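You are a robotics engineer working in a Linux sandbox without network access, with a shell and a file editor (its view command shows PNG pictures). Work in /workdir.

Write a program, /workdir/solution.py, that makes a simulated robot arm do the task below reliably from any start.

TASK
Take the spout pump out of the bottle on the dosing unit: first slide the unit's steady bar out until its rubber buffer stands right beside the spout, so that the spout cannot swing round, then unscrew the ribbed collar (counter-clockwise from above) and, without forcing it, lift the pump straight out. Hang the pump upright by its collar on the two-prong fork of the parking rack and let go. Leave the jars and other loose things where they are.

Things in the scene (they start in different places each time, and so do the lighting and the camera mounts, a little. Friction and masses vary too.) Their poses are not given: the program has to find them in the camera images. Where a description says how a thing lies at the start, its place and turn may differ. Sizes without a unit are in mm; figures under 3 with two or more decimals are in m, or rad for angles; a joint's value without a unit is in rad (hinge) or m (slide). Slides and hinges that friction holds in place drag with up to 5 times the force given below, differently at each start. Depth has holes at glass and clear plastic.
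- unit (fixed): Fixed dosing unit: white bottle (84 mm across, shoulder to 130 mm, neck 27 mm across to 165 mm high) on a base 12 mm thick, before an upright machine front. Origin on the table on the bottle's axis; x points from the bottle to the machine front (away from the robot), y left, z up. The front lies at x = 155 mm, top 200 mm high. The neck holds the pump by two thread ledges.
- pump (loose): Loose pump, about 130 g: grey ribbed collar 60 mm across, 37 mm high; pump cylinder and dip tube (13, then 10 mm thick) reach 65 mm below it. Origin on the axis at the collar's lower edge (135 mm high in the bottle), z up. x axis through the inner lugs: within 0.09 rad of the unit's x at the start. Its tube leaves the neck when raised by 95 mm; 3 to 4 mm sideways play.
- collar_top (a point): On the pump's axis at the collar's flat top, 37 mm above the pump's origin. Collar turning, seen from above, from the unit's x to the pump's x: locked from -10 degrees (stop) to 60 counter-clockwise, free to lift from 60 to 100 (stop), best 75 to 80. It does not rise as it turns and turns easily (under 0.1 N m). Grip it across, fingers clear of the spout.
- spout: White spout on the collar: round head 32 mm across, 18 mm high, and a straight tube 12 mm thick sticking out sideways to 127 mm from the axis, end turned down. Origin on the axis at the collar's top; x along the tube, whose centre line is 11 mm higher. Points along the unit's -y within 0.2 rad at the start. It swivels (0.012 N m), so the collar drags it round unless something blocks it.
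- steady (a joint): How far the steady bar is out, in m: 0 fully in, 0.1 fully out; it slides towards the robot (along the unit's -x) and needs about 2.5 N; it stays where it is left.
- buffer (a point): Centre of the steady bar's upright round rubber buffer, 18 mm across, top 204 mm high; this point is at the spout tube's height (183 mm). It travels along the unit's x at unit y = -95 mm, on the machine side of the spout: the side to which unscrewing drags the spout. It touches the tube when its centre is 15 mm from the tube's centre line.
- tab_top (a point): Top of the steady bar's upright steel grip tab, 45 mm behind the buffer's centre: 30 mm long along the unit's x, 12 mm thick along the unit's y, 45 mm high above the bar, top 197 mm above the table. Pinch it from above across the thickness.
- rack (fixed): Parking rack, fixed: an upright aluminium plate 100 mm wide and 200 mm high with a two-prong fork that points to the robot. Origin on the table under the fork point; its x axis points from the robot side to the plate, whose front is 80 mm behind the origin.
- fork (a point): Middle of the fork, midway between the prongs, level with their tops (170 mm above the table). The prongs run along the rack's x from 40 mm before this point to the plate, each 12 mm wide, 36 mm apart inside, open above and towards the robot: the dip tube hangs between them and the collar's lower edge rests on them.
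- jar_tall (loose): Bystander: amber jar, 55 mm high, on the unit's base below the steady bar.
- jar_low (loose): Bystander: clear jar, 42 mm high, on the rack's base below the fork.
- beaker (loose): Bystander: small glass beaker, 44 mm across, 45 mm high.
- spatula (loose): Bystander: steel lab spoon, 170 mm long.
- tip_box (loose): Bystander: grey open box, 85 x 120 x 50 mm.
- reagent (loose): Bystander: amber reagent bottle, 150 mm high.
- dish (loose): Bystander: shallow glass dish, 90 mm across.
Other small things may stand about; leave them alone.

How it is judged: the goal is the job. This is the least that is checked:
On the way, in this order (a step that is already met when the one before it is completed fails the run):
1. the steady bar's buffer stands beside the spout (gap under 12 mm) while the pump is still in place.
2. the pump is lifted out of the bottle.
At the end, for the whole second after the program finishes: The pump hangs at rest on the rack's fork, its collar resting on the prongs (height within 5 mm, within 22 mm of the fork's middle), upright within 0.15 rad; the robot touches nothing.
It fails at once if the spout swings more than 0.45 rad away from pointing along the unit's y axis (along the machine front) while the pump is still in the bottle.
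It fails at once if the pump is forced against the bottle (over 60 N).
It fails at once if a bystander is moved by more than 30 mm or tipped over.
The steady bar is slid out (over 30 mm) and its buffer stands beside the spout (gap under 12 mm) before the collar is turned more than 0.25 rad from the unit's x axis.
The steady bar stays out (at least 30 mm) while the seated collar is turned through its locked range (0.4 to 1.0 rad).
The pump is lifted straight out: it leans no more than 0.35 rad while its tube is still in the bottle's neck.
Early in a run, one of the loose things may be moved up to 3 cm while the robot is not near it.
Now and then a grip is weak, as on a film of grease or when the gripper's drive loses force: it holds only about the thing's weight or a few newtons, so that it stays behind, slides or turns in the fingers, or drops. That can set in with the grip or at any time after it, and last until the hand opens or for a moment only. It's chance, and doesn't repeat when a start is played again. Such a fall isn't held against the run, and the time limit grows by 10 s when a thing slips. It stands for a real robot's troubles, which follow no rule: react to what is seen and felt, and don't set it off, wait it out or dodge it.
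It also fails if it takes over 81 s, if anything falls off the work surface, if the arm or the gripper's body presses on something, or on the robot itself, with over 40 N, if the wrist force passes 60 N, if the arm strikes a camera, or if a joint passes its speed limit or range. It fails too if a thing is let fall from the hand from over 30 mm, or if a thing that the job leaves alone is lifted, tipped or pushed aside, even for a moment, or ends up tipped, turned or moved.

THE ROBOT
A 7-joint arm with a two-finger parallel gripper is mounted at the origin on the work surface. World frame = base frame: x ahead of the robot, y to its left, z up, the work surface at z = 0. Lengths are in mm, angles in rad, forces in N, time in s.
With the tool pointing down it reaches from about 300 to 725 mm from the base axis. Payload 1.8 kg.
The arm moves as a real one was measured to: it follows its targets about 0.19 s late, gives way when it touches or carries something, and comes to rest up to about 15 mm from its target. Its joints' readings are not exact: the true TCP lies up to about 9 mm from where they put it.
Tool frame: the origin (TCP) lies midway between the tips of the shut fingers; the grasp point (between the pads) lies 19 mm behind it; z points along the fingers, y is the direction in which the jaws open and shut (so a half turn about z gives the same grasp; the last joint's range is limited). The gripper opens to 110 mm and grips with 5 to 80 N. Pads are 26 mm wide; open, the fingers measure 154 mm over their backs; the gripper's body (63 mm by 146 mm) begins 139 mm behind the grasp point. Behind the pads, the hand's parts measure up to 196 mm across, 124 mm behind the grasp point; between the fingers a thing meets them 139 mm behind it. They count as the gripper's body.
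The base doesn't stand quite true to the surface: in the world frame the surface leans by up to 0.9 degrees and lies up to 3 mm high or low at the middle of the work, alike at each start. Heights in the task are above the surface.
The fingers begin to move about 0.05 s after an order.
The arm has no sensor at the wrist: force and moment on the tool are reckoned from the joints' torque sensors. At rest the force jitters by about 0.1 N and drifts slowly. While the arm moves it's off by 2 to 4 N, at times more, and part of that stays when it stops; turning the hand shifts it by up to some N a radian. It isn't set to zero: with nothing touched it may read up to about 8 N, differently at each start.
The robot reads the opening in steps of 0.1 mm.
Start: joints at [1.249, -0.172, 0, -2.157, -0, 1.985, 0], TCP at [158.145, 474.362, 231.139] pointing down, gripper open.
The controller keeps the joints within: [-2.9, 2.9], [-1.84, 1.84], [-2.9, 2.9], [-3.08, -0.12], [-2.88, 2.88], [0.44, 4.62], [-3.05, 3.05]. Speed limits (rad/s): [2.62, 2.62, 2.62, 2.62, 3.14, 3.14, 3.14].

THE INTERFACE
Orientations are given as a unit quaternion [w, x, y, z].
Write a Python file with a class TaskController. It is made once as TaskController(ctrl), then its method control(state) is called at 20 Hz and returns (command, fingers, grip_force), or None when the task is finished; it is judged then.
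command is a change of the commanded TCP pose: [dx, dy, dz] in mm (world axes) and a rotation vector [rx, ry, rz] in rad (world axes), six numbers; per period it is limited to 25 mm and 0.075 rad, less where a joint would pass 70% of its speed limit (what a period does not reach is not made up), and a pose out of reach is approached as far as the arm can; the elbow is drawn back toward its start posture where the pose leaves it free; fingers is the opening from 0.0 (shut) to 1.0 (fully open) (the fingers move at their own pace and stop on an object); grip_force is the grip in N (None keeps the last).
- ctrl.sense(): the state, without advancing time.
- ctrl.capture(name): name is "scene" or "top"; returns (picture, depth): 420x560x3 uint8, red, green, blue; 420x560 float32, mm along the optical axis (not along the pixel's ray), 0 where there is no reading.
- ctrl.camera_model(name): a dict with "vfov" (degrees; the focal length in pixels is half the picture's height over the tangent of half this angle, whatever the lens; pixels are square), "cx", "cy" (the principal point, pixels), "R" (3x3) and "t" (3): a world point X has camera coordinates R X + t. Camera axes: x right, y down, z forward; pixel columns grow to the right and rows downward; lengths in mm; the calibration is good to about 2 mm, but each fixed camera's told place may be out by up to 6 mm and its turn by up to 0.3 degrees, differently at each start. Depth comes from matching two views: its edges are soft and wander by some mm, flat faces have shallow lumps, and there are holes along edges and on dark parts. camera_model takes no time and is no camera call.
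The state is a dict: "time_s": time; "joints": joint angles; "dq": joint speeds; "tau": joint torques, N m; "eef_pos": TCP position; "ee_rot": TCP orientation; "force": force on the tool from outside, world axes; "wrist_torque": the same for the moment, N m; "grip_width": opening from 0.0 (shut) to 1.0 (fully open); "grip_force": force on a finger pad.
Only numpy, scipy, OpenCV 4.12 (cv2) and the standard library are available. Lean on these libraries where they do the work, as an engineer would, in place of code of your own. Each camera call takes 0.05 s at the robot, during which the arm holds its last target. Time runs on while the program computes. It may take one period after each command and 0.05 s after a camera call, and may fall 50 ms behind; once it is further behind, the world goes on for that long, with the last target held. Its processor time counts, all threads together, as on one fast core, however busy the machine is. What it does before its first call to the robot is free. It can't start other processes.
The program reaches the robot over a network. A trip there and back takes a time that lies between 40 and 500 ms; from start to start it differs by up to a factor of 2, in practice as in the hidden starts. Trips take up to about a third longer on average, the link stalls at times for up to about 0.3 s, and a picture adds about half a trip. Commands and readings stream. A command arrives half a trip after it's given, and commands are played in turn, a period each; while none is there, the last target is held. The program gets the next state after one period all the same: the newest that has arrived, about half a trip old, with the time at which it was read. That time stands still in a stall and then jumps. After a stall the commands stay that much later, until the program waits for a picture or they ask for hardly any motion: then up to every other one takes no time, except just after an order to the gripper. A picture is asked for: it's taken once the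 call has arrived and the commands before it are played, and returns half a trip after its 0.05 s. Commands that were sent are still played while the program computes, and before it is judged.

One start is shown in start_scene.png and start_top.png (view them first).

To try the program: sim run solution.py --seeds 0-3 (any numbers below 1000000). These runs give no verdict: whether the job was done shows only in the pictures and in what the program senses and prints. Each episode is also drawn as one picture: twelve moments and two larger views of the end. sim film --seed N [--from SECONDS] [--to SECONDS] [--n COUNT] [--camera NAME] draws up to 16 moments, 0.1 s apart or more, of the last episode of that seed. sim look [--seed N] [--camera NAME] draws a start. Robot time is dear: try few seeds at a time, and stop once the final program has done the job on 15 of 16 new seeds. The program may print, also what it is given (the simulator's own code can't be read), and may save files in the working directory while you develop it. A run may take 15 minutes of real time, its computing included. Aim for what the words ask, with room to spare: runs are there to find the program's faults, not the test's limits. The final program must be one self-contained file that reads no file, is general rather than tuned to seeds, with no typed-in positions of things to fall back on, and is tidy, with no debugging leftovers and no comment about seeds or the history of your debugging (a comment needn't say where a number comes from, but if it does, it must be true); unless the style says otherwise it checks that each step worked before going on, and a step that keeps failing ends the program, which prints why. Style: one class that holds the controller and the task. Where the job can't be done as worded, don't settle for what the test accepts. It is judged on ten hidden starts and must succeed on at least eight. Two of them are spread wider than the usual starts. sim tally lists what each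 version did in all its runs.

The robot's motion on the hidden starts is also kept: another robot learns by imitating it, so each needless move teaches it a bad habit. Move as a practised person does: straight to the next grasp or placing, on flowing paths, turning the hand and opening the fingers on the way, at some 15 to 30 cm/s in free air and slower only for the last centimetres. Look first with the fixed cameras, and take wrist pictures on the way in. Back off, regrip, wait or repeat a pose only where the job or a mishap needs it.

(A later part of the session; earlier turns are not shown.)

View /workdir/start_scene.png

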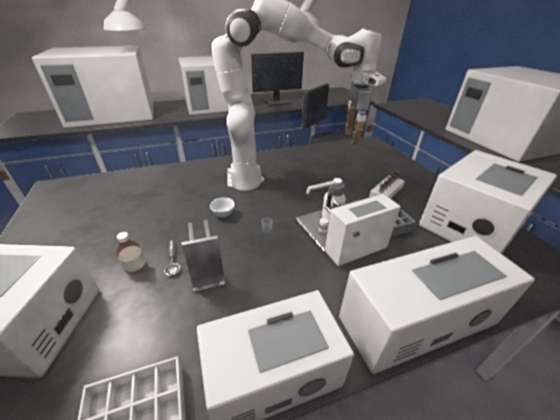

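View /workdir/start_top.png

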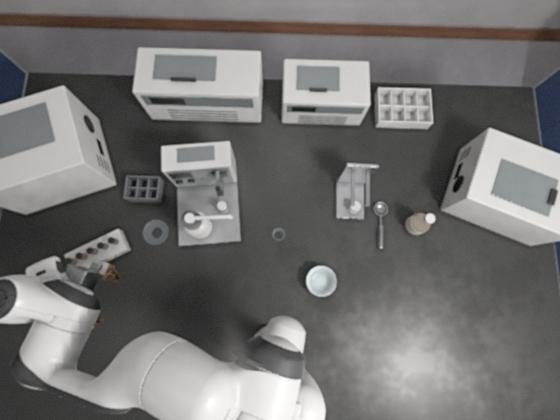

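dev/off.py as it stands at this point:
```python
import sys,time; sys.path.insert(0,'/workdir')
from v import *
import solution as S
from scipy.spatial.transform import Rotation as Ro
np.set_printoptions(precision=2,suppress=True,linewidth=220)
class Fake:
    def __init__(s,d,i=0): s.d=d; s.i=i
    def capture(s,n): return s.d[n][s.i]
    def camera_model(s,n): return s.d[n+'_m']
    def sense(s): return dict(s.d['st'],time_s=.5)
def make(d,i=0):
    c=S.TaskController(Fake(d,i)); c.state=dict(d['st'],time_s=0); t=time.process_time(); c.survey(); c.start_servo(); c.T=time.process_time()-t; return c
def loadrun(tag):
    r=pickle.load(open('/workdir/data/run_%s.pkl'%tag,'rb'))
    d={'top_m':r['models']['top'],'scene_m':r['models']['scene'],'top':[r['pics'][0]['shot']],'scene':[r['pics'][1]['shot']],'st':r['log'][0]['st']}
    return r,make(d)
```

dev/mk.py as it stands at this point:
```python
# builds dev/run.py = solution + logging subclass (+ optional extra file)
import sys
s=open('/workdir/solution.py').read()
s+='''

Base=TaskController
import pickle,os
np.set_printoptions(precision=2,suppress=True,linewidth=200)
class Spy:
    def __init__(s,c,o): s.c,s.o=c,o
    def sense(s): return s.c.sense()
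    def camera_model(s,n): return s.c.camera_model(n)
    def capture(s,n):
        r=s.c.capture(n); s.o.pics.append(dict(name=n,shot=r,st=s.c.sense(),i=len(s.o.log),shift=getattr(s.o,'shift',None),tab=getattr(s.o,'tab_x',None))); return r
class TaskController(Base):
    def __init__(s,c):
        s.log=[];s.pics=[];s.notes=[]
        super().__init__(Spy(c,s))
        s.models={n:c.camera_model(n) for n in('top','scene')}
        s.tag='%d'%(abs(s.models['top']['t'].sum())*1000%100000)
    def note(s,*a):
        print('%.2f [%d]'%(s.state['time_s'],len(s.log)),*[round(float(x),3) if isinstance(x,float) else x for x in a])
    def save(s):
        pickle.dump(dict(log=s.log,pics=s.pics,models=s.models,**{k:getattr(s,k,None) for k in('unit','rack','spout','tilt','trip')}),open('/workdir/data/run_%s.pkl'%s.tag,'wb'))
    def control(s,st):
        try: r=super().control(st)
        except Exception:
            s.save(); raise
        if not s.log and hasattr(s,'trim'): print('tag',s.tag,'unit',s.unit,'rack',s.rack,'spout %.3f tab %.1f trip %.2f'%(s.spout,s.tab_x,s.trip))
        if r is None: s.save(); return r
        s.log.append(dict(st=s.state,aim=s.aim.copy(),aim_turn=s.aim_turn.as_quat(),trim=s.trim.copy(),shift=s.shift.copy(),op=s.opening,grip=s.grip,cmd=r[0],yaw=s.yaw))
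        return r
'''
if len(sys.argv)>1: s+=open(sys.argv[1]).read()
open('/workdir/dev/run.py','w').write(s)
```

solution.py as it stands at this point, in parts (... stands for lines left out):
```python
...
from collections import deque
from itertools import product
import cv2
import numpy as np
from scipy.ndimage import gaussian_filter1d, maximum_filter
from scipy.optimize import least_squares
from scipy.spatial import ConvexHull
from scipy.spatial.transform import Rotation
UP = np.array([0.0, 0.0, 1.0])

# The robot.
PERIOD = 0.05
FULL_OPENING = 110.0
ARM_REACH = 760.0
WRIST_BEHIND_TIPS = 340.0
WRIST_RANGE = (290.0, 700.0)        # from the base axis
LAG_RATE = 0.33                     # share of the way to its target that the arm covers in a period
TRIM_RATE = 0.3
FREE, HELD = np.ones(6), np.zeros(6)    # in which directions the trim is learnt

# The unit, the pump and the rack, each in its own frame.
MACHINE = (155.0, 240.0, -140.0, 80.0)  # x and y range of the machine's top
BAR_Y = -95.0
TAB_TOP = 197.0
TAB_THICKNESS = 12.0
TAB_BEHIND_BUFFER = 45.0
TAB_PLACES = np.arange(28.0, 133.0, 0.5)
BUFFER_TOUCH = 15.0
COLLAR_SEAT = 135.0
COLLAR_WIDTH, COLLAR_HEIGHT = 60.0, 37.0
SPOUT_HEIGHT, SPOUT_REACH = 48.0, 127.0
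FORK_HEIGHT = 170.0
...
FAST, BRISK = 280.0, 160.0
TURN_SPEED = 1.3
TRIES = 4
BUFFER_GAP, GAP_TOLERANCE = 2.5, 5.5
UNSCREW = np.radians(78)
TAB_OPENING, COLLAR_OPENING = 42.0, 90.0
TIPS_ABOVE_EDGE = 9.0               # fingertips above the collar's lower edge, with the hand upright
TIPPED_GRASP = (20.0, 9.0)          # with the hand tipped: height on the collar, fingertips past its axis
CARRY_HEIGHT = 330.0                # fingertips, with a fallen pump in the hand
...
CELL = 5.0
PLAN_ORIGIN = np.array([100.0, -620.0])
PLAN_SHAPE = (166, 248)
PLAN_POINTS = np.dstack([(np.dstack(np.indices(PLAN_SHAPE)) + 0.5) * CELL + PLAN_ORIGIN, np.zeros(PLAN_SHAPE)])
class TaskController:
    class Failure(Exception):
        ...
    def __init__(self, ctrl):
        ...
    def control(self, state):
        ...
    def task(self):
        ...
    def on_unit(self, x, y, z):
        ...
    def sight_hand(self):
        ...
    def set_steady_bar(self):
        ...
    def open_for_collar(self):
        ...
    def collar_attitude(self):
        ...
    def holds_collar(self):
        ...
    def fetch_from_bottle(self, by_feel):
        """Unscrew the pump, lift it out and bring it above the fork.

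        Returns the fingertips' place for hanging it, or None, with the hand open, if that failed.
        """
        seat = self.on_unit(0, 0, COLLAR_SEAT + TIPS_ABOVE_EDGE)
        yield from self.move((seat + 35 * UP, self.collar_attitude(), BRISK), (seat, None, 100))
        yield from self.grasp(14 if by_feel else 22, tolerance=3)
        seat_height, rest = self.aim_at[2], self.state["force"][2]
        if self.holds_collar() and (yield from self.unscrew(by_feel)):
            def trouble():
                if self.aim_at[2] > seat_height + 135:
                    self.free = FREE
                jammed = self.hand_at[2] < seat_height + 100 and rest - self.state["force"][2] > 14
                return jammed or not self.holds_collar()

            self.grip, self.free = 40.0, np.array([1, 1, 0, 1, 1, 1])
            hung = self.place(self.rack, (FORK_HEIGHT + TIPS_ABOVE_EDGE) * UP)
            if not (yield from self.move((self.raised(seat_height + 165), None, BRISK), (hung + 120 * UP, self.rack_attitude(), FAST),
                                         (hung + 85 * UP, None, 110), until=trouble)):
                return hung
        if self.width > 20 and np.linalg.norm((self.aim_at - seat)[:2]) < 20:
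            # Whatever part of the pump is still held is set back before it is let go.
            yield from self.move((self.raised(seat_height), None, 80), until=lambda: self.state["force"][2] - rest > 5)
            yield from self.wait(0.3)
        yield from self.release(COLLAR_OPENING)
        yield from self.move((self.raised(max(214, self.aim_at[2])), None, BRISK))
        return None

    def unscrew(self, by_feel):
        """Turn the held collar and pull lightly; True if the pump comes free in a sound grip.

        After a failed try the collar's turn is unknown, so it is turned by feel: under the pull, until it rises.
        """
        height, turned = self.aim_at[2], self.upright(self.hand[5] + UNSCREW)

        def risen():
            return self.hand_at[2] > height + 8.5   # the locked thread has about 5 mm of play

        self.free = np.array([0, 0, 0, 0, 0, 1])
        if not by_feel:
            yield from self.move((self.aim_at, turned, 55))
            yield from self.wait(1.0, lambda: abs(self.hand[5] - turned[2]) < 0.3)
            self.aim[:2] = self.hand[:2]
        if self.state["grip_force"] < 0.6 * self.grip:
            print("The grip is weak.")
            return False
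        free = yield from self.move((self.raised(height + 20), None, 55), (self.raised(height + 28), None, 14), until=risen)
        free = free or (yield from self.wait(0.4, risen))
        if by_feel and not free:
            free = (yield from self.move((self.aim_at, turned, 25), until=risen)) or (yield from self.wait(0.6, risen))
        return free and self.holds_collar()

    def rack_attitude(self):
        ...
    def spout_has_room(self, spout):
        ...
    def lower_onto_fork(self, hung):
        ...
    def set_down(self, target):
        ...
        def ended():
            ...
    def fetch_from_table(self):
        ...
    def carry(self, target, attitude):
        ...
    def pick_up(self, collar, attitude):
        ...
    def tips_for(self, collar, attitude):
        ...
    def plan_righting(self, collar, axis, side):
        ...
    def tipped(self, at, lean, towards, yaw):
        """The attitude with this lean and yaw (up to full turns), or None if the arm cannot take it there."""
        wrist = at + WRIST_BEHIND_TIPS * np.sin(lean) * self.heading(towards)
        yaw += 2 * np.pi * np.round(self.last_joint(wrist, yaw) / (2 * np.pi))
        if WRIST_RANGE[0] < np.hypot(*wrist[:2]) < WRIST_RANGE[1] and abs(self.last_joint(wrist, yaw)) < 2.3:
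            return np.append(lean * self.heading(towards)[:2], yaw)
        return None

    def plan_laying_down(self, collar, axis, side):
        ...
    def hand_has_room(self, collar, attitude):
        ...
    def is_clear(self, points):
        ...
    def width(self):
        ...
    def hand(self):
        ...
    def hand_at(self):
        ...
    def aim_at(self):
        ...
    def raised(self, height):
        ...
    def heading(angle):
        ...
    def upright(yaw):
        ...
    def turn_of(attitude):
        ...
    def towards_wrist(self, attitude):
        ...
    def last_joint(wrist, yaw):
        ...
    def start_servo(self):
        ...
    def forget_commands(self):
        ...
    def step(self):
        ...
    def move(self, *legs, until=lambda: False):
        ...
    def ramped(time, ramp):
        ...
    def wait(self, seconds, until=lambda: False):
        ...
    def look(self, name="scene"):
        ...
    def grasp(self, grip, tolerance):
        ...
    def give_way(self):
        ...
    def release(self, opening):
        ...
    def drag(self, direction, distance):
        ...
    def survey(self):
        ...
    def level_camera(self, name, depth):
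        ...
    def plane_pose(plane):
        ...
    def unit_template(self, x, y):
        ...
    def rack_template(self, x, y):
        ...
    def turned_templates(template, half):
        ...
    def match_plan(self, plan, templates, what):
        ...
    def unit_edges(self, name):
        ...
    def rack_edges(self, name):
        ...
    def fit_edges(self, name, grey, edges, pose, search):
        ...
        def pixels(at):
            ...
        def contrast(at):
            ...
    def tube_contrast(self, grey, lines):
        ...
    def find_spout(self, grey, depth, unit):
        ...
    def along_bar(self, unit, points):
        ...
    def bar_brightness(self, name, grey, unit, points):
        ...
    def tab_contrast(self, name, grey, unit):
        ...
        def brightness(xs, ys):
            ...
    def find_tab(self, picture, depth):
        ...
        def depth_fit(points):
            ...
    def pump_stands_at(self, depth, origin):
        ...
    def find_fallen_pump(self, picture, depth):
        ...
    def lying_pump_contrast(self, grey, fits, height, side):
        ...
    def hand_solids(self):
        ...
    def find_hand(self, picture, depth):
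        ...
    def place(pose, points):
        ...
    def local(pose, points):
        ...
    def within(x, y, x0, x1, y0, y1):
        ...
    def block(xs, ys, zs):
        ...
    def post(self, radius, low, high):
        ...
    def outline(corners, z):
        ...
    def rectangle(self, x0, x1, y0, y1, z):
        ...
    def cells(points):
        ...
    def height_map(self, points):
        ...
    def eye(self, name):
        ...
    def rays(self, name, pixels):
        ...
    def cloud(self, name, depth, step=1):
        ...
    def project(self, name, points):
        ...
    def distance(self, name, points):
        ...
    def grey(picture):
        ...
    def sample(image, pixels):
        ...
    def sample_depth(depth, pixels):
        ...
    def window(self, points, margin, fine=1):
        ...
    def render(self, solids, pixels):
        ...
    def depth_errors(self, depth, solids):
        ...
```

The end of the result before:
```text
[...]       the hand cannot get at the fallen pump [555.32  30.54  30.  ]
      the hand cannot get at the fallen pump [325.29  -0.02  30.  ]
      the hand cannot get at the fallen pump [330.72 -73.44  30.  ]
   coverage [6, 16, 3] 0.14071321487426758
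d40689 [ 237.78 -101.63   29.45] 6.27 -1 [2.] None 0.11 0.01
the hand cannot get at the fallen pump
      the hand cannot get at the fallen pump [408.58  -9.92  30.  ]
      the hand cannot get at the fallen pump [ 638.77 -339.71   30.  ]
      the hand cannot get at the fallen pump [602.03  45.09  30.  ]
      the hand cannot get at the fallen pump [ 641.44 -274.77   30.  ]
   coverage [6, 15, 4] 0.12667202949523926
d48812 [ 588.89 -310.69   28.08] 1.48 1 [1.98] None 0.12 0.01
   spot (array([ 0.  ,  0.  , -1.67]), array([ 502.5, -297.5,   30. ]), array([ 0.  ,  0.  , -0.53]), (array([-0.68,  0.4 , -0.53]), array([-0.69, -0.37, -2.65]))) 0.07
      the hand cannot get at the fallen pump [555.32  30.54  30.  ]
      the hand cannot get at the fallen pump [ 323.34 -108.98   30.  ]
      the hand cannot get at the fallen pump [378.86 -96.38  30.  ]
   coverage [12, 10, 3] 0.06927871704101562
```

```bash
cd /workdir; cat > dev/mk.py <<'E'
# builds dev/run.py = solution + logging subclass (+ optional extra file)
import sys
s=open('/workdir/solution.py').read()
s+='''

Base=TaskController
import pickle,os
np.set_printoptions(precision=2,suppress=True,linewidth=200)
class Spy:
    def __init__(s,c,o): s.c,s.o=c,o
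    def sense(s): return s.c.sense()
    def camera_model(s,n): return s.c.camera_model(n)
    def capture(s,n):
        r=s.c.capture(n); s.o.pics.append(dict(name=n,shot=r,st=s.c.sense(),i=len(s.o.log),shift=getattr(s.o,'shift',None),tab=getattr(s.o,'tab_x',None))); return r
class TaskController(Base):
    def __init__(s,c):
        s.log=[];s.pics=[]
        super().__init__(Spy(c,s))
        s.models={n:c.camera_model(n) for n in('top','scene')}
        s.tag='%d'%(abs(s.models['top']['t'].sum())*1000%100000)
    def note(s,*a):
        print('%.2f [%d]'%(s.state['time_s'],len(s.log)),*[round(float(x),3) if isinstance(x,float) else x for x in a])
    def grasp(s,g,tolerance):
        yield from super().grasp(g,tolerance); s.note('grasp',s.local(s.unit,s.hand_at),s.width,'lat',s.latency)
    def drag(s,d,dist):
        p=s.hand_at; yield from super().drag(d,dist); s.note('drag',dist,'did',np.linalg.norm(s.hand_at-p),'felt',s.tab_x-np.linalg.norm(s.hand_at-p))
    def find_tab(s,*a):
        r=super().find_tab(*a); s.note('tab seen',r); return r
    def find_hand(s,*a):
        o=s.shift; r=super().find_hand(*a); s.note('hand',r,o-s.shift); return r
    def unscrew(s,by_feel):
        y=s.hand[5]; f=s.state['force'][2]; r=yield from super().unscrew(by_feel); s.note('unscrew',r,np.degrees(s.hand[5]-y),s.local(s.unit,s.hand_at),s.state['force'][2]-f); return r
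    def set_down(s,t):
        r=yield from super().set_down(t); s.note('down',r,s.local([0,0,s.rack[2]],s.hand_at-t),s.width,s.state['joints']); return r
    def pump_stands_at(s,d,o):
        e=s.depth_errors(d,[s.post(30,0,37)+o,s.post(16,37,55)+o]); s.note('stands',np.mean(abs(e)<16),np.median(e)); return super().pump_stands_at(d,o)
    def find_fallen_pump(s,*a):
        r=super().find_fallen_pump(*a); s.note('fallen',r); return r
    def pick_up(s,c,a):
        r=yield from super().pick_up(c,a); s.note('pick',r,c,a,s.hand_at-s.tips_for(c,a),s.hand[3:]-a,s.state['joints']); return r
    def save(s):
        pickle.dump(dict(log=s.log,pics=s.pics,models=s.models,**{k:getattr(s,k,None) for k in('unit','rack','spout','tilt','trip')}),open('/workdir/data/run_%s.pkl'%s.tag,'wb'))
    def control(s,st):
        try: r=super().control(st)
        except Exception:
            s.save(); raise
        if not s.log and hasattr(s,'trim'): print('tag',s.tag,'unit',s.unit,'rack',s.rack,'spout %.3f tab %.1f trip %.2f'%(s.spout,s.tab_x,s.trip))
        if r is None: s.save(); return r
        s.log.append(dict(st=s.state,aim=s.aim[:3].copy(),aim_turn=(s.tilt*s.turn_of(s.aim[3:])).as_quat(),trim=s.trim.copy(),shift=s.shift.copy(),op=s.opening,grip=s.grip,cmd=r[0],yaw=s.aim[5]))
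        return r
'''
if len(sys.argv)>1: s+=open(sys.argv[1]).read()
open('/workdir/dev/run.py','w').write(s)
E
cat > dev/x_f1.py <<'E'

class TaskController(TaskController):
    m=0; k=0
    def unscrew(s,by_feel):
        global UNSCREW
        s.m+=1
        if s.m==1: UNSCREW=np.radians(25)
        r=yield from super().unscrew(by_feel)
        UNSCREW=np.radians(78); return r
    def step(s):
        if s.m==2 and s.aim_at[2]>205 and (s.grip==40 or s.k):
            s.k+=1
            if s.k==1: s.opening=64.
            if s.k==5 and s.opening==64.: s.opening=0.
        yield from super().step()
E
cat > dev/x_f2.py <<'E'

class TaskController(TaskController):
    k=0
    def step(s):
        frac=(int(s.tag)%7+.5)/7
        if s.k or (s.grip==40 and np.linalg.norm(s.hand_at[:2]-s.unit[:2])>frac*.6*np.linalg.norm(s.rack[:2]-s.unit[:2])):
            s.k+=1
            if s.k==1: s.opening=64.; s.note('drop',frac)
            if s.k==5 and s.opening==64.: s.opening=0.
        yield from super().step()
E
python3 dev/mk.py dev/x_f1.py; sim run dev/run.py --seeds 9,15 | grep -v -E "printed|hand True"; python3 dev/mk.py dev/x_f2.py; sim run dev/run.py --seeds 4,10,16,17 | grep -v -E "printed|drag|tab seen"
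```

```text
seed 9: ran (39.45 s, 0.38 s of it while the program computed)
  peaks (forces smoothed over 0.04 s; joint_speed as a share of its limit): {'wrist_N': 19.49, 'joint_speed': 0.43}
    tag 620 unit [ 513.97 -197.33    0.11] rack [565.96 220.87   0.16] spout 0.008 tab 124.5 trip 0.10
    6.39 [109] grasp [121.94 -98.68 165.03] 10.146 lat 0.2
    9.29 [167] drag 61.239 did 59.74 felt 64.76
    11.57 [208] tab seen 65.5
    13.12 [239] grasp [  0.15   0.47 143.4 ] 57.459 lat 0.2
    15.53 [287] unscrew False 25.515 [  2.71  -0.64 147.82] -9.956
    18.10 [334] stands 0.0 82.41687
    18.10 [334] stands 0.817 -2.2581177
    The pump is still in the bottle.
    19.70 [366] grasp [ -0.16  -1.2  142.69] 58.494 lat 0.2
    23.76 [447] unscrew True 47.408 [  1.7   -2.46 153.18] -3.518
    27.95 [526] stands 0.0 84.52838
    27.95 [526] stands 0.849 -0.7952881
    The pump is still in the bottle.
    29.95 [566] grasp [ -0.91  -0.02 142.61] 58.184 lat 0.2
    30.86 [584] unscrew True 0.012 [  3.08  -2.02 152.8 ] -2.051
    36.34 [689] down True [-1.69 -2.38 -1.87] 57.355 [ 0.23  0.17  0.14 -1.88 -0.04  2.07 -0.63]
    38.04 [716] stands 0.878 -2.330017
    The pump hangs on the fork.
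seed 15: ran (39.56 s, 0.32 s of it while the program computed)
  peaks (forces smoothed over 0.04 s; joint_speed as a share of its limit): {'wrist_N': 21.06, 'joint_speed': 0.42}
    tag 68201 unit [476.96 324.84  -0.18] rack [ 576.8  -174.52   -0.06] spout 0.152 tab 130.0 trip 0.14
    5.34 [85] grasp [126.48 -97.72 168.27] 9.939 lat 0.25
    7.98 [138] drag 52.744 did 53.552 felt 76.448
    10.56 [179] tab seen 73.0
    12.75 [223] grasp [  0.22  -0.87 144.45] 57.459 lat 0.25
    15.16 [271] unscrew False 25.061 [  2.96   1.89 149.09] -13.238
    17.79 [318] stands 0.0 289.8402
    17.79 [318] stands 0.976 0.85827637
    The pump is still in the bottle.
    19.55 [353] grasp [  0.61  -0.01 142.64] 58.494 lat 0.25
    23.45 [431] unscrew True 41.378 [  1.91   1.22 151.42] -3.624
    27.90 [514] stands 0.0 288.80304
    27.90 [514] stands 0.992 1.8062744
    The pump is still in the bottle.
    29.95 [555] grasp [ -0.51  -0.63 142.37] 58.184 lat 0.25
    30.85 [573] unscrew True -0.457 [  2.64   2.45 151.08] -3.494
    36.49 [680] down True [-2.15  4.17  2.66] 57.252 [-0.14  0.16 -0.18 -1.89  0.06  2.05 -1.2 ]
    38.18 [707] stands 0.912 1.5686646
    The pump hangs on the fork.
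seed 9 drawn, picture: /workdir/pics/film_43_9.png
seed 15 drawn, picture: /workdir/pics/film_43_15.png
2 run
seed 4: ran (25.19 s, 0.79 s of it while the program computed)
  peaks (forces smoothed over 0.04 s; joint_speed as a share of its limit): {'wrist_N': 7.68, 'joint_speed': 0.34}
    tag 43825 unit [397.84 289.51  -0.17] rack [ 557.9  -231.94   -0.13] spout 0.036 tab 124.0 trip 0.19
    3.97 [49] hand True [-8.99 -0.26 -6.64]
    5.81 [86] grasp [124.2  -96.47 166.5 ] 9.939 lat 0.4
    11.50 [191] hand True [0.   0.54 2.55]
    13.10 [223] grasp [ -0.21  -0.49 141.7 ] 57.355 lat 0.25
    15.94 [280] unscrew True 78.016 [  0.4    2.5  150.94] -2.965
    18.30 [327] drop 0.786
    20.00 [355] stands 0.0 290.96533
    20.00 [355] stands 0.152 15.967041
    The pump has fallen.
    Stopped: the fallen pump is not to be seen lying flat.
seed 10: ran (24.12 s, 1.16 s of it while the program computed)
  peaks (forces smoothed over 0.04 s; joint_speed as a share of its limit): {'wrist_N': 6.47, 'joint_speed': 0.32}
    tag 48812 unit [460.68 262.83  -0.14] rack [561.13 -97.28   0.14] spout 0.064 tab 124.5 trip 0.18
    4.15 [54] hand True [-0.7   2.8  -8.14]
    5.80 [87] grasp [121.76 -96.33 169.78] 9.939 lat 0.25
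    10.57 [175] hand True [0.07 0.24 1.3 ]
    12.23 [208] grasp [  0.36  -0.13 143.24] 57.459 lat 0.25
    14.97 [263] unscrew True 78.377 [  4.66   2.18 152.08] -2.893
    16.68 [297] drop 0.214
    18.53 [327] stands 0.0 283.60226
    18.53 [327] stands 0.121 12.838257
    The pump has fallen.
    Stopped: the fallen pump is not to be seen lying flat.
seed 16: ran (24.34 s, 1.22 s of it while the program computed)
  peaks (forces smoothed over 0.04 s; joint_speed as a share of its limit): {'wrist_N': 7.9, 'joint_speed': 0.36}
    tag 41912 unit [ 499.5  -130.59   -0.06] rack [531.29 154.32   0.14] spout 0.012 tab 125.0 trip 0.20
    5.22 [77] hand True [ -4.5    2.79 -12.51]
    6.88 [110] grasp [122.51 -97.72 170.39] 9.939 lat 0.2
    11.93 [206] hand True [ 2.13 -0.66  3.88]
    13.47 [237] grasp [  0.02  -0.21 144.58] 57.355 lat 0.2
    16.18 [291] unscrew True 77.698 [  2.34   0.1  153.72] -4.931
    17.93 [326] drop 0.5
    19.52 [353] stands 0.0 297.97275
    19.52 [353] stands 0.108 20.899658
    The pump has fallen.
    22.52 [408] fallen (array([327.03,   6.93,  27.53]), np.float64(0.8500000000000001), -1)
    Stopped: the hand cannot get at the fallen pump.
seed 17: ran (43.31 s, 0.93 s of it while the program computed)
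  peaks (forces smoothed over 0.04 s; joint_speed as a share of its limit): {'wrist_N': 7.65, 'joint_speed': 0.42}
    tag 71383 unit [518.84 221.83  -0.05] rack [ 547.87 -213.25    0.04] spout 0.044 tab 125.0 trip 0.28
    4.68 [59] hand True [-6.1   2.78 -9.38]
    6.69 [99] grasp [123.63 -99.27 169.55] 10.042 lat 0.35
    12.15 [200] hand True [ 0.42  2.66 -0.74]
    14.79 [253] grasp [ -0.94  -1.12 144.85] 57.355 lat 0.3
    17.61 [309] unscrew True 78.149 [  6.5    0.05 153.82] -2.621
    19.76 [352] drop 0.643
    21.64 [382] stands 0.0 286.39697
    21.64 [382] stands 0.124 11.385498
    The pump has fallen.
    25.59 [454] fallen (array([498.23, -59.79,  31.39]), np.float64(6.215), 1)
    28.86 [511] hand True [2.77 3.   1.45]
    33.12 [596] grasp [ -11.6  -281.8    24.93] 57.045 lat 0.3
    33.12 [596] pick True [498.23 -59.79  31.39] [ 0.61 -0.04 -0.07] [-0.08  0.42  0.91] [ 0. -0. -0.] [-0.15  0.67  0.05 -1.54 -0.04  1.61 -0.03]
    38.39 [695] hand True [-3.79 -3.49 -1.51]
    40.25 [732] down True [2.16 2.71 3.87] 57.045 [ 0.85 -0.83 -1.34 -2.79  0.49  3.45 -1.36]
    41.92 [759] stands 0.813 -4.733032
    The pump hangs on the fork.
seed 4 drawn, picture: /workdir/pics/film_47_4.png
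seed 10 drawn, picture: /workdir/pics/film_47_10.png
seed 16 drawn, picture: /workdir/pics/film_47_16.png
seed 17 drawn, picture: /workdir/pics/film_47_17.png
4 run
```

```bash
cd /workdir; cat > dev/d2.py <<'E'
from off import *
R=[]
for tag in sys.argv[1:]:
    r,c=loadrun(tag); p=[p for p in r['pics'] if p['name']=='top'][1]; pic,dep=p['shot']; W=cloud(dep,c.cams['top']); x0,y0=110,100
    R.append(np.hstack([cv2.resize(pic[y0:y0+240,x0:x0+340,::-1],None,fx=2.5,fy=2.5,interpolation=cv2.INTER_CUBIC),cv2.resize(zcol(W[...,2],dep,-10,120)[y0:y0+240,x0:x0+340],None,fx=2.5,fy=2.5,interpolation=0)]))
cv2.imwrite('/workdir/dev/b.png',np.vstack(R))
E
python3 dev/d2.py 43825 48812 41912; for t in 43825 48812 41912 71383; do cp data/run_$t.pkl data/run_e$t.pkl; done; sim film --seed 17 --from 26 --to 43 --n 12
```

View /workdir/dev/b.png

View /workdir/pics/film_47_17.png

```text
picture: /workdir/pics/part_0_17.png
```

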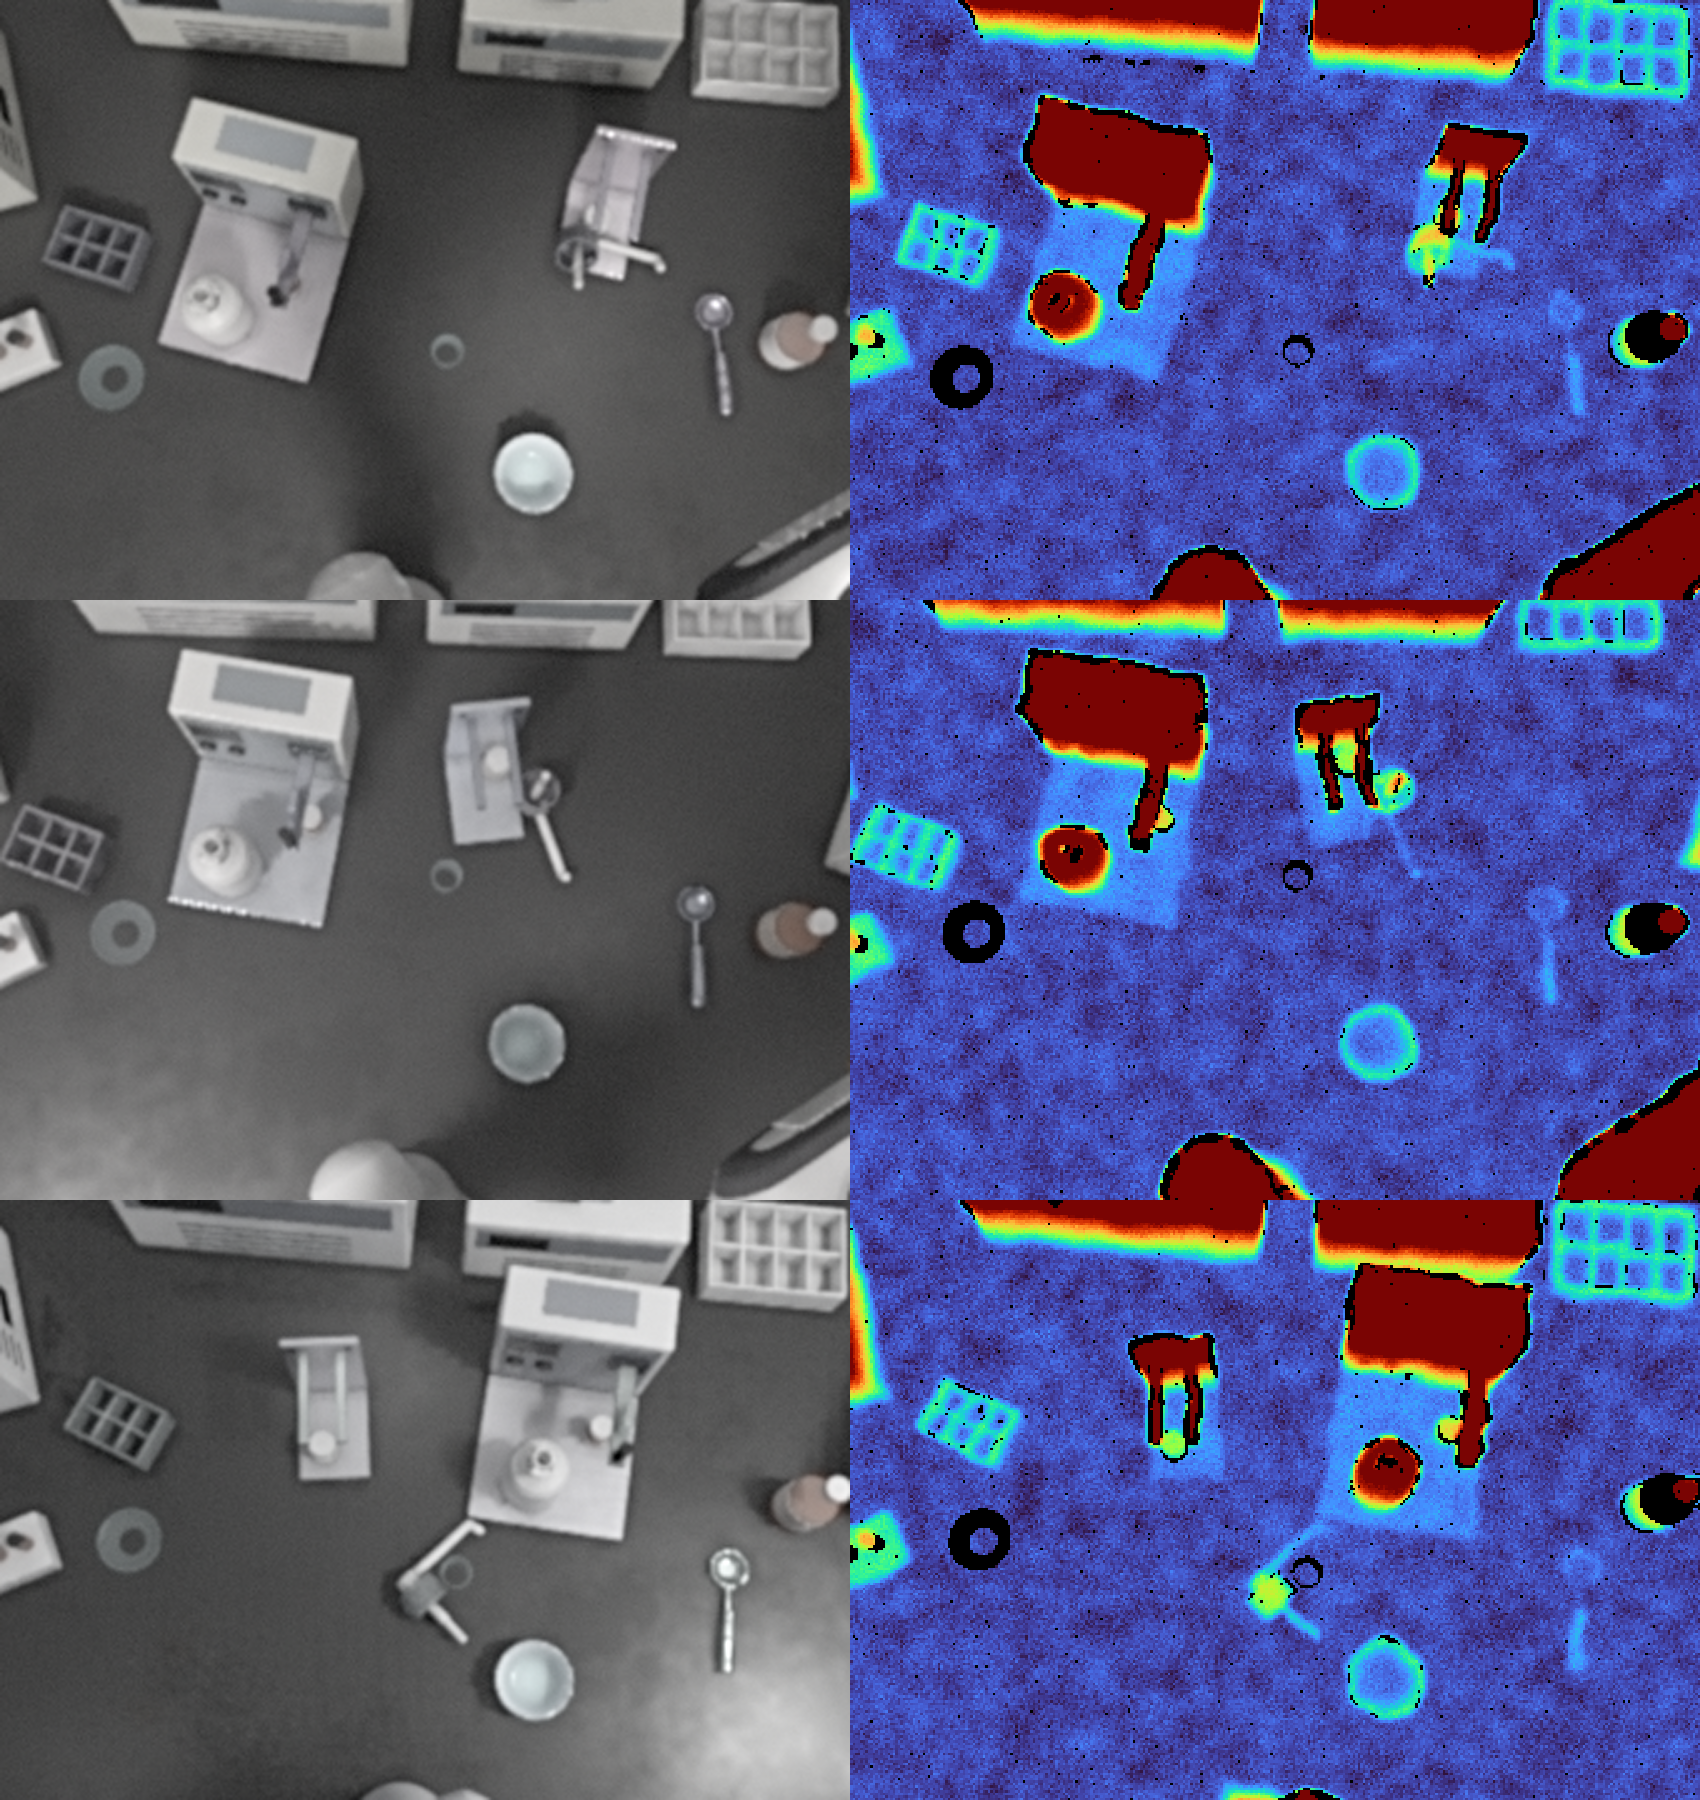

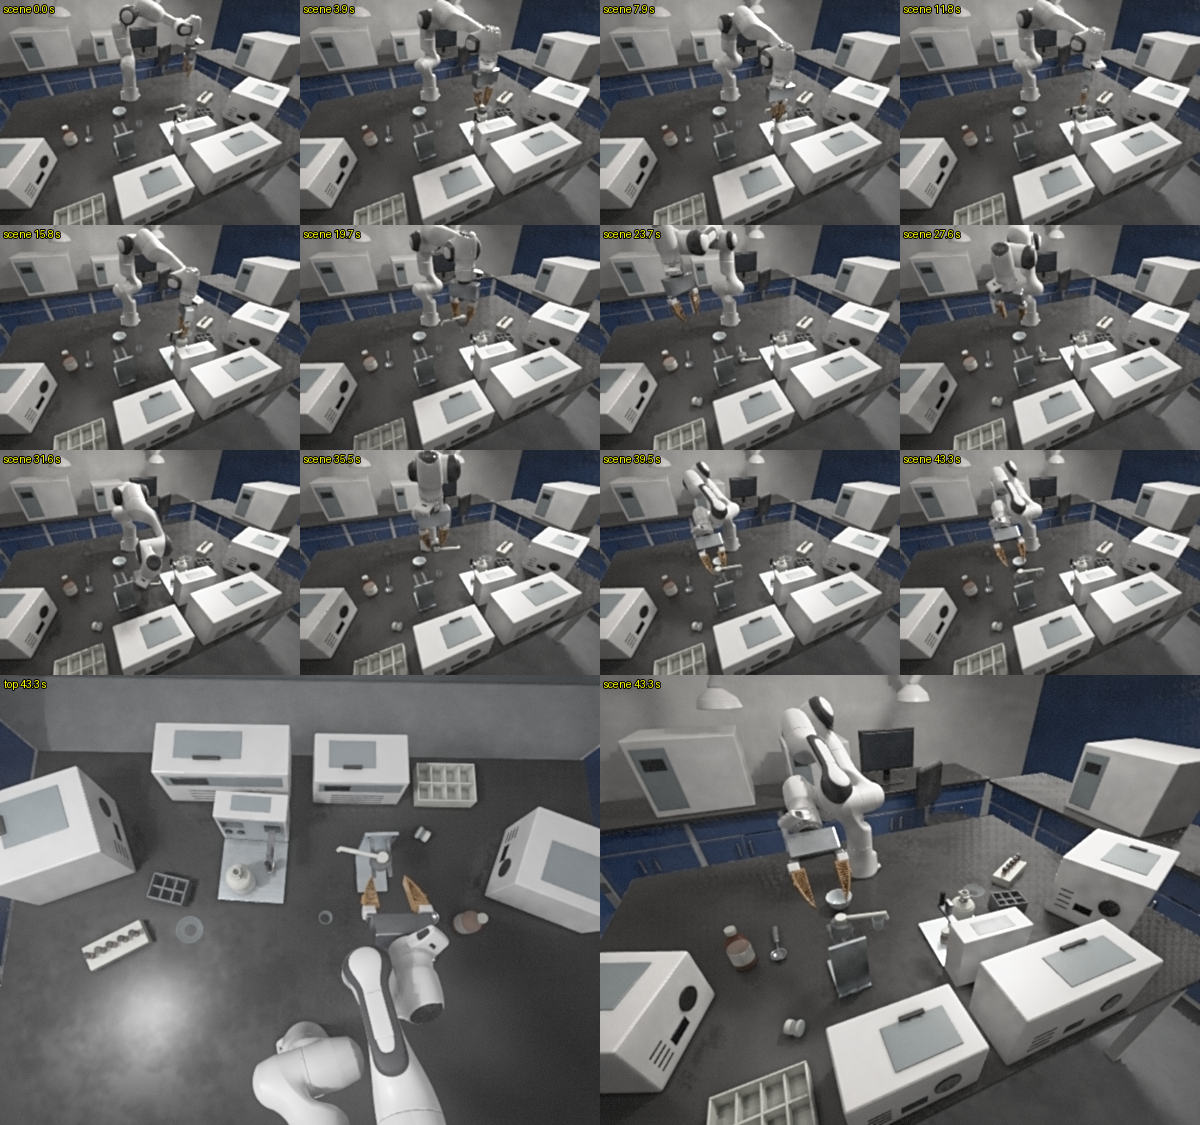

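```bash
cd /workdir; python3 - <<'E'
s=open('solution.py').read()
def rep(a,b):
    global s
    assert s.count(a)==1,a
    s=s.replace(a,b)
rep("WRIST_RANGE = (290.0, 700.0)        # from the base axis","WRIST_RANGE = (290.0, 700.0)        # from the base axis, with the hand upright")
rep('''        if WRIST_RANGE[0] < np.hypot(*wrist[:2]) < WRIST_RANGE[1] and''','''        nearest = WRIST_RANGE[0] + 80 * lean    # a tipped hand has its wrist low, where the arm is cramped sooner
        if nearest < np.hypot(*wrist[:2]) < WRIST_RANGE[1] and''')
rep("FREE, HELD = np.ones(6), np.zeros(6)    # in which directions the trim is learnt",'''
# In which of the hand's six directions the trim is learnt.
FREE, HELD = np.ones(6), np.zeros(6)
TURNING, LIFTING = np.array([0, 0, 0, 0, 0, 1]), np.array([1, 1, 0, 1, 1, 1])''')
rep('''        self.free = np.array([0, 0, 0, 0, 0, 1])
        if not by_feel:
''','''        if not by_feel:
            self.free = TURNING
''')
rep('''        free = yield from self.move((self.raised(height + 20)''','''        self.free = LIFTING
        loose = yield from self.move((self.raised(height + 20)''')
rep('''        free = free or (yield from self.wait(0.4, risen))
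        if by_feel and not free:
            free = (yield''','''        loose = loose or (yield from self.wait(0.4, risen))
        if by_feel and not loose:
            self.free = TURNING
            loose = (yield''')
rep("return free and self.holds_collar()","return loose and self.holds_collar()")
rep("40.0, np.array([1, 1, 0, 1, 1, 1])","40.0, LIFTING")
open('solution.py','w').write(s)
E
cat > dev/x_f3.py <<'E'

class TaskController(TaskController):
    k=0; asked=0
    def lower_onto_fork(s,hung):
        if not s.k:
            s.k=1; p=np.array([(s.unit[0]+s.rack[0])/2+60,(s.unit[1]+s.rack[1])/2-40,0])
            yield from s.move((s.raised(310),None,FAST),(p+310*UP,None,FAST),(p+130*UP,np.array([0,.5,s.aim[5]]),BRISK)); yield from s.wait(.5)
            yield from s.release(90); yield from s.wait(.5); yield from s.move((s.raised(310),s.upright(s.aim[5]),FAST))
        else: yield from super().lower_onto_fork(hung)
    def plan_righting(s,*a):
        s.asked+=1
        return None if s.asked==1 else super().plan_righting(*a)
E
python3 dev/mk.py dev/x_f3.py; sim run dev/run.py --seeds 1,4,15 | grep -v -E "printed|drag|tab seen"
```

```text
seed 1: ran (32.1 s, 0.57 s of it while the program computed)
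  peaks (forces smoothed over 0.04 s; joint_speed as a share of its limit): {'wrist_N': 12.68, 'joint_speed': 0.43}
    tag 91547 unit [ 395.11 -273.77    0.18] rack [565.83 308.13  -0.04] spout 0.048 tab 128.5 trip 0.10
    5.12 [81] hand True [-5.74  8.79 -8.31]
    6.97 [118] grasp [125.98 -97.62 168.13] 10.249 lat 0.2
    13.26 [239] hand True [0.85 1.74 1.48]
    15.11 [276] grasp [ -0.37  -1.3  143.35] 57.459 lat 0.2
    17.87 [331] unscrew True 78.744 [  3.24  -2.52 152.5 ] -2.043
    27.43 [517] stands 0.0 312.2375
    27.43 [517] stands 0.146 18.442627
    The pump has fallen.
    Stopped: the fallen pump is not to be seen lying flat.
seed 4: ran (30.37 s, 0.6 s of it while the program computed)
  peaks (forces smoothed over 0.04 s; joint_speed as a share of its limit): {'wrist_N': 9.32, 'joint_speed': 0.3}
    tag 43825 unit [397.83 289.26  -0.17] rack [ 557.92 -232.05   -0.13] spout 0.036 tab 124.0 trip 0.15
    3.81 [49] hand True [-9.53 -1.3  -6.72]
    5.81 [89] grasp [124.22 -97.46 165.88] 10.042 lat 0.45
    11.69 [197] hand True [1.72 0.5  2.7 ]
    13.24 [228] grasp [ -0.73  -0.79 141.19] 57.459 lat 0.25
    16.09 [285] unscrew True 78.503 [  1.82   1.29 150.26] -4.317
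    25.17 [460] stands 0.0 290.64816
    25.17 [460] stands 0.097 18.017456
    The pump has fallen.
    Stopped: the fallen pump is not to be seen lying flat.
seed 15: ran (29.14 s, 0.53 s of it while the program computed)
  peaks (forces smoothed over 0.04 s; joint_speed as a share of its limit): {'wrist_N': 9.49, 'joint_speed': 0.34}
    tag 68201 unit [476.96 324.84  -0.18] rack [ 576.8  -174.52   -0.06] spout 0.152 tab 130.0 trip 0.14
    3.83 [52] hand True [ -5.36   1.76 -11.5 ]
    5.42 [84] grasp [126.47 -97.89 168.38] 9.939 lat 0.25
    10.60 [177] hand True [1.08 0.2  2.78]
    12.80 [221] grasp [  0.23  -0.93 144.45] 57.459 lat 0.25
    15.39 [273] unscrew True 78.015 [  3.13   2.36 153.23] -2.72
    24.28 [445] stands 0.0 288.43115
    24.28 [445] stands 0.144 17.698242
    The pump has fallen.
    Stopped: the fallen pump is not to be seen lying flat.
seed 1 drawn, picture: /workdir/pics/film_50_1.png
seed 4 drawn, picture: /workdir/pics/film_50_4.png
seed 15 drawn, picture: /workdir/pics/film_50_15.png
3 run
```

```bash
cd /workdir; python3 dev/d2.py 91547 43825 68201; for t in 91547 43825 68201; do cp data/run_$t.pkl data/run_f$t.pkl; done
```

View /workdir/dev/b.png

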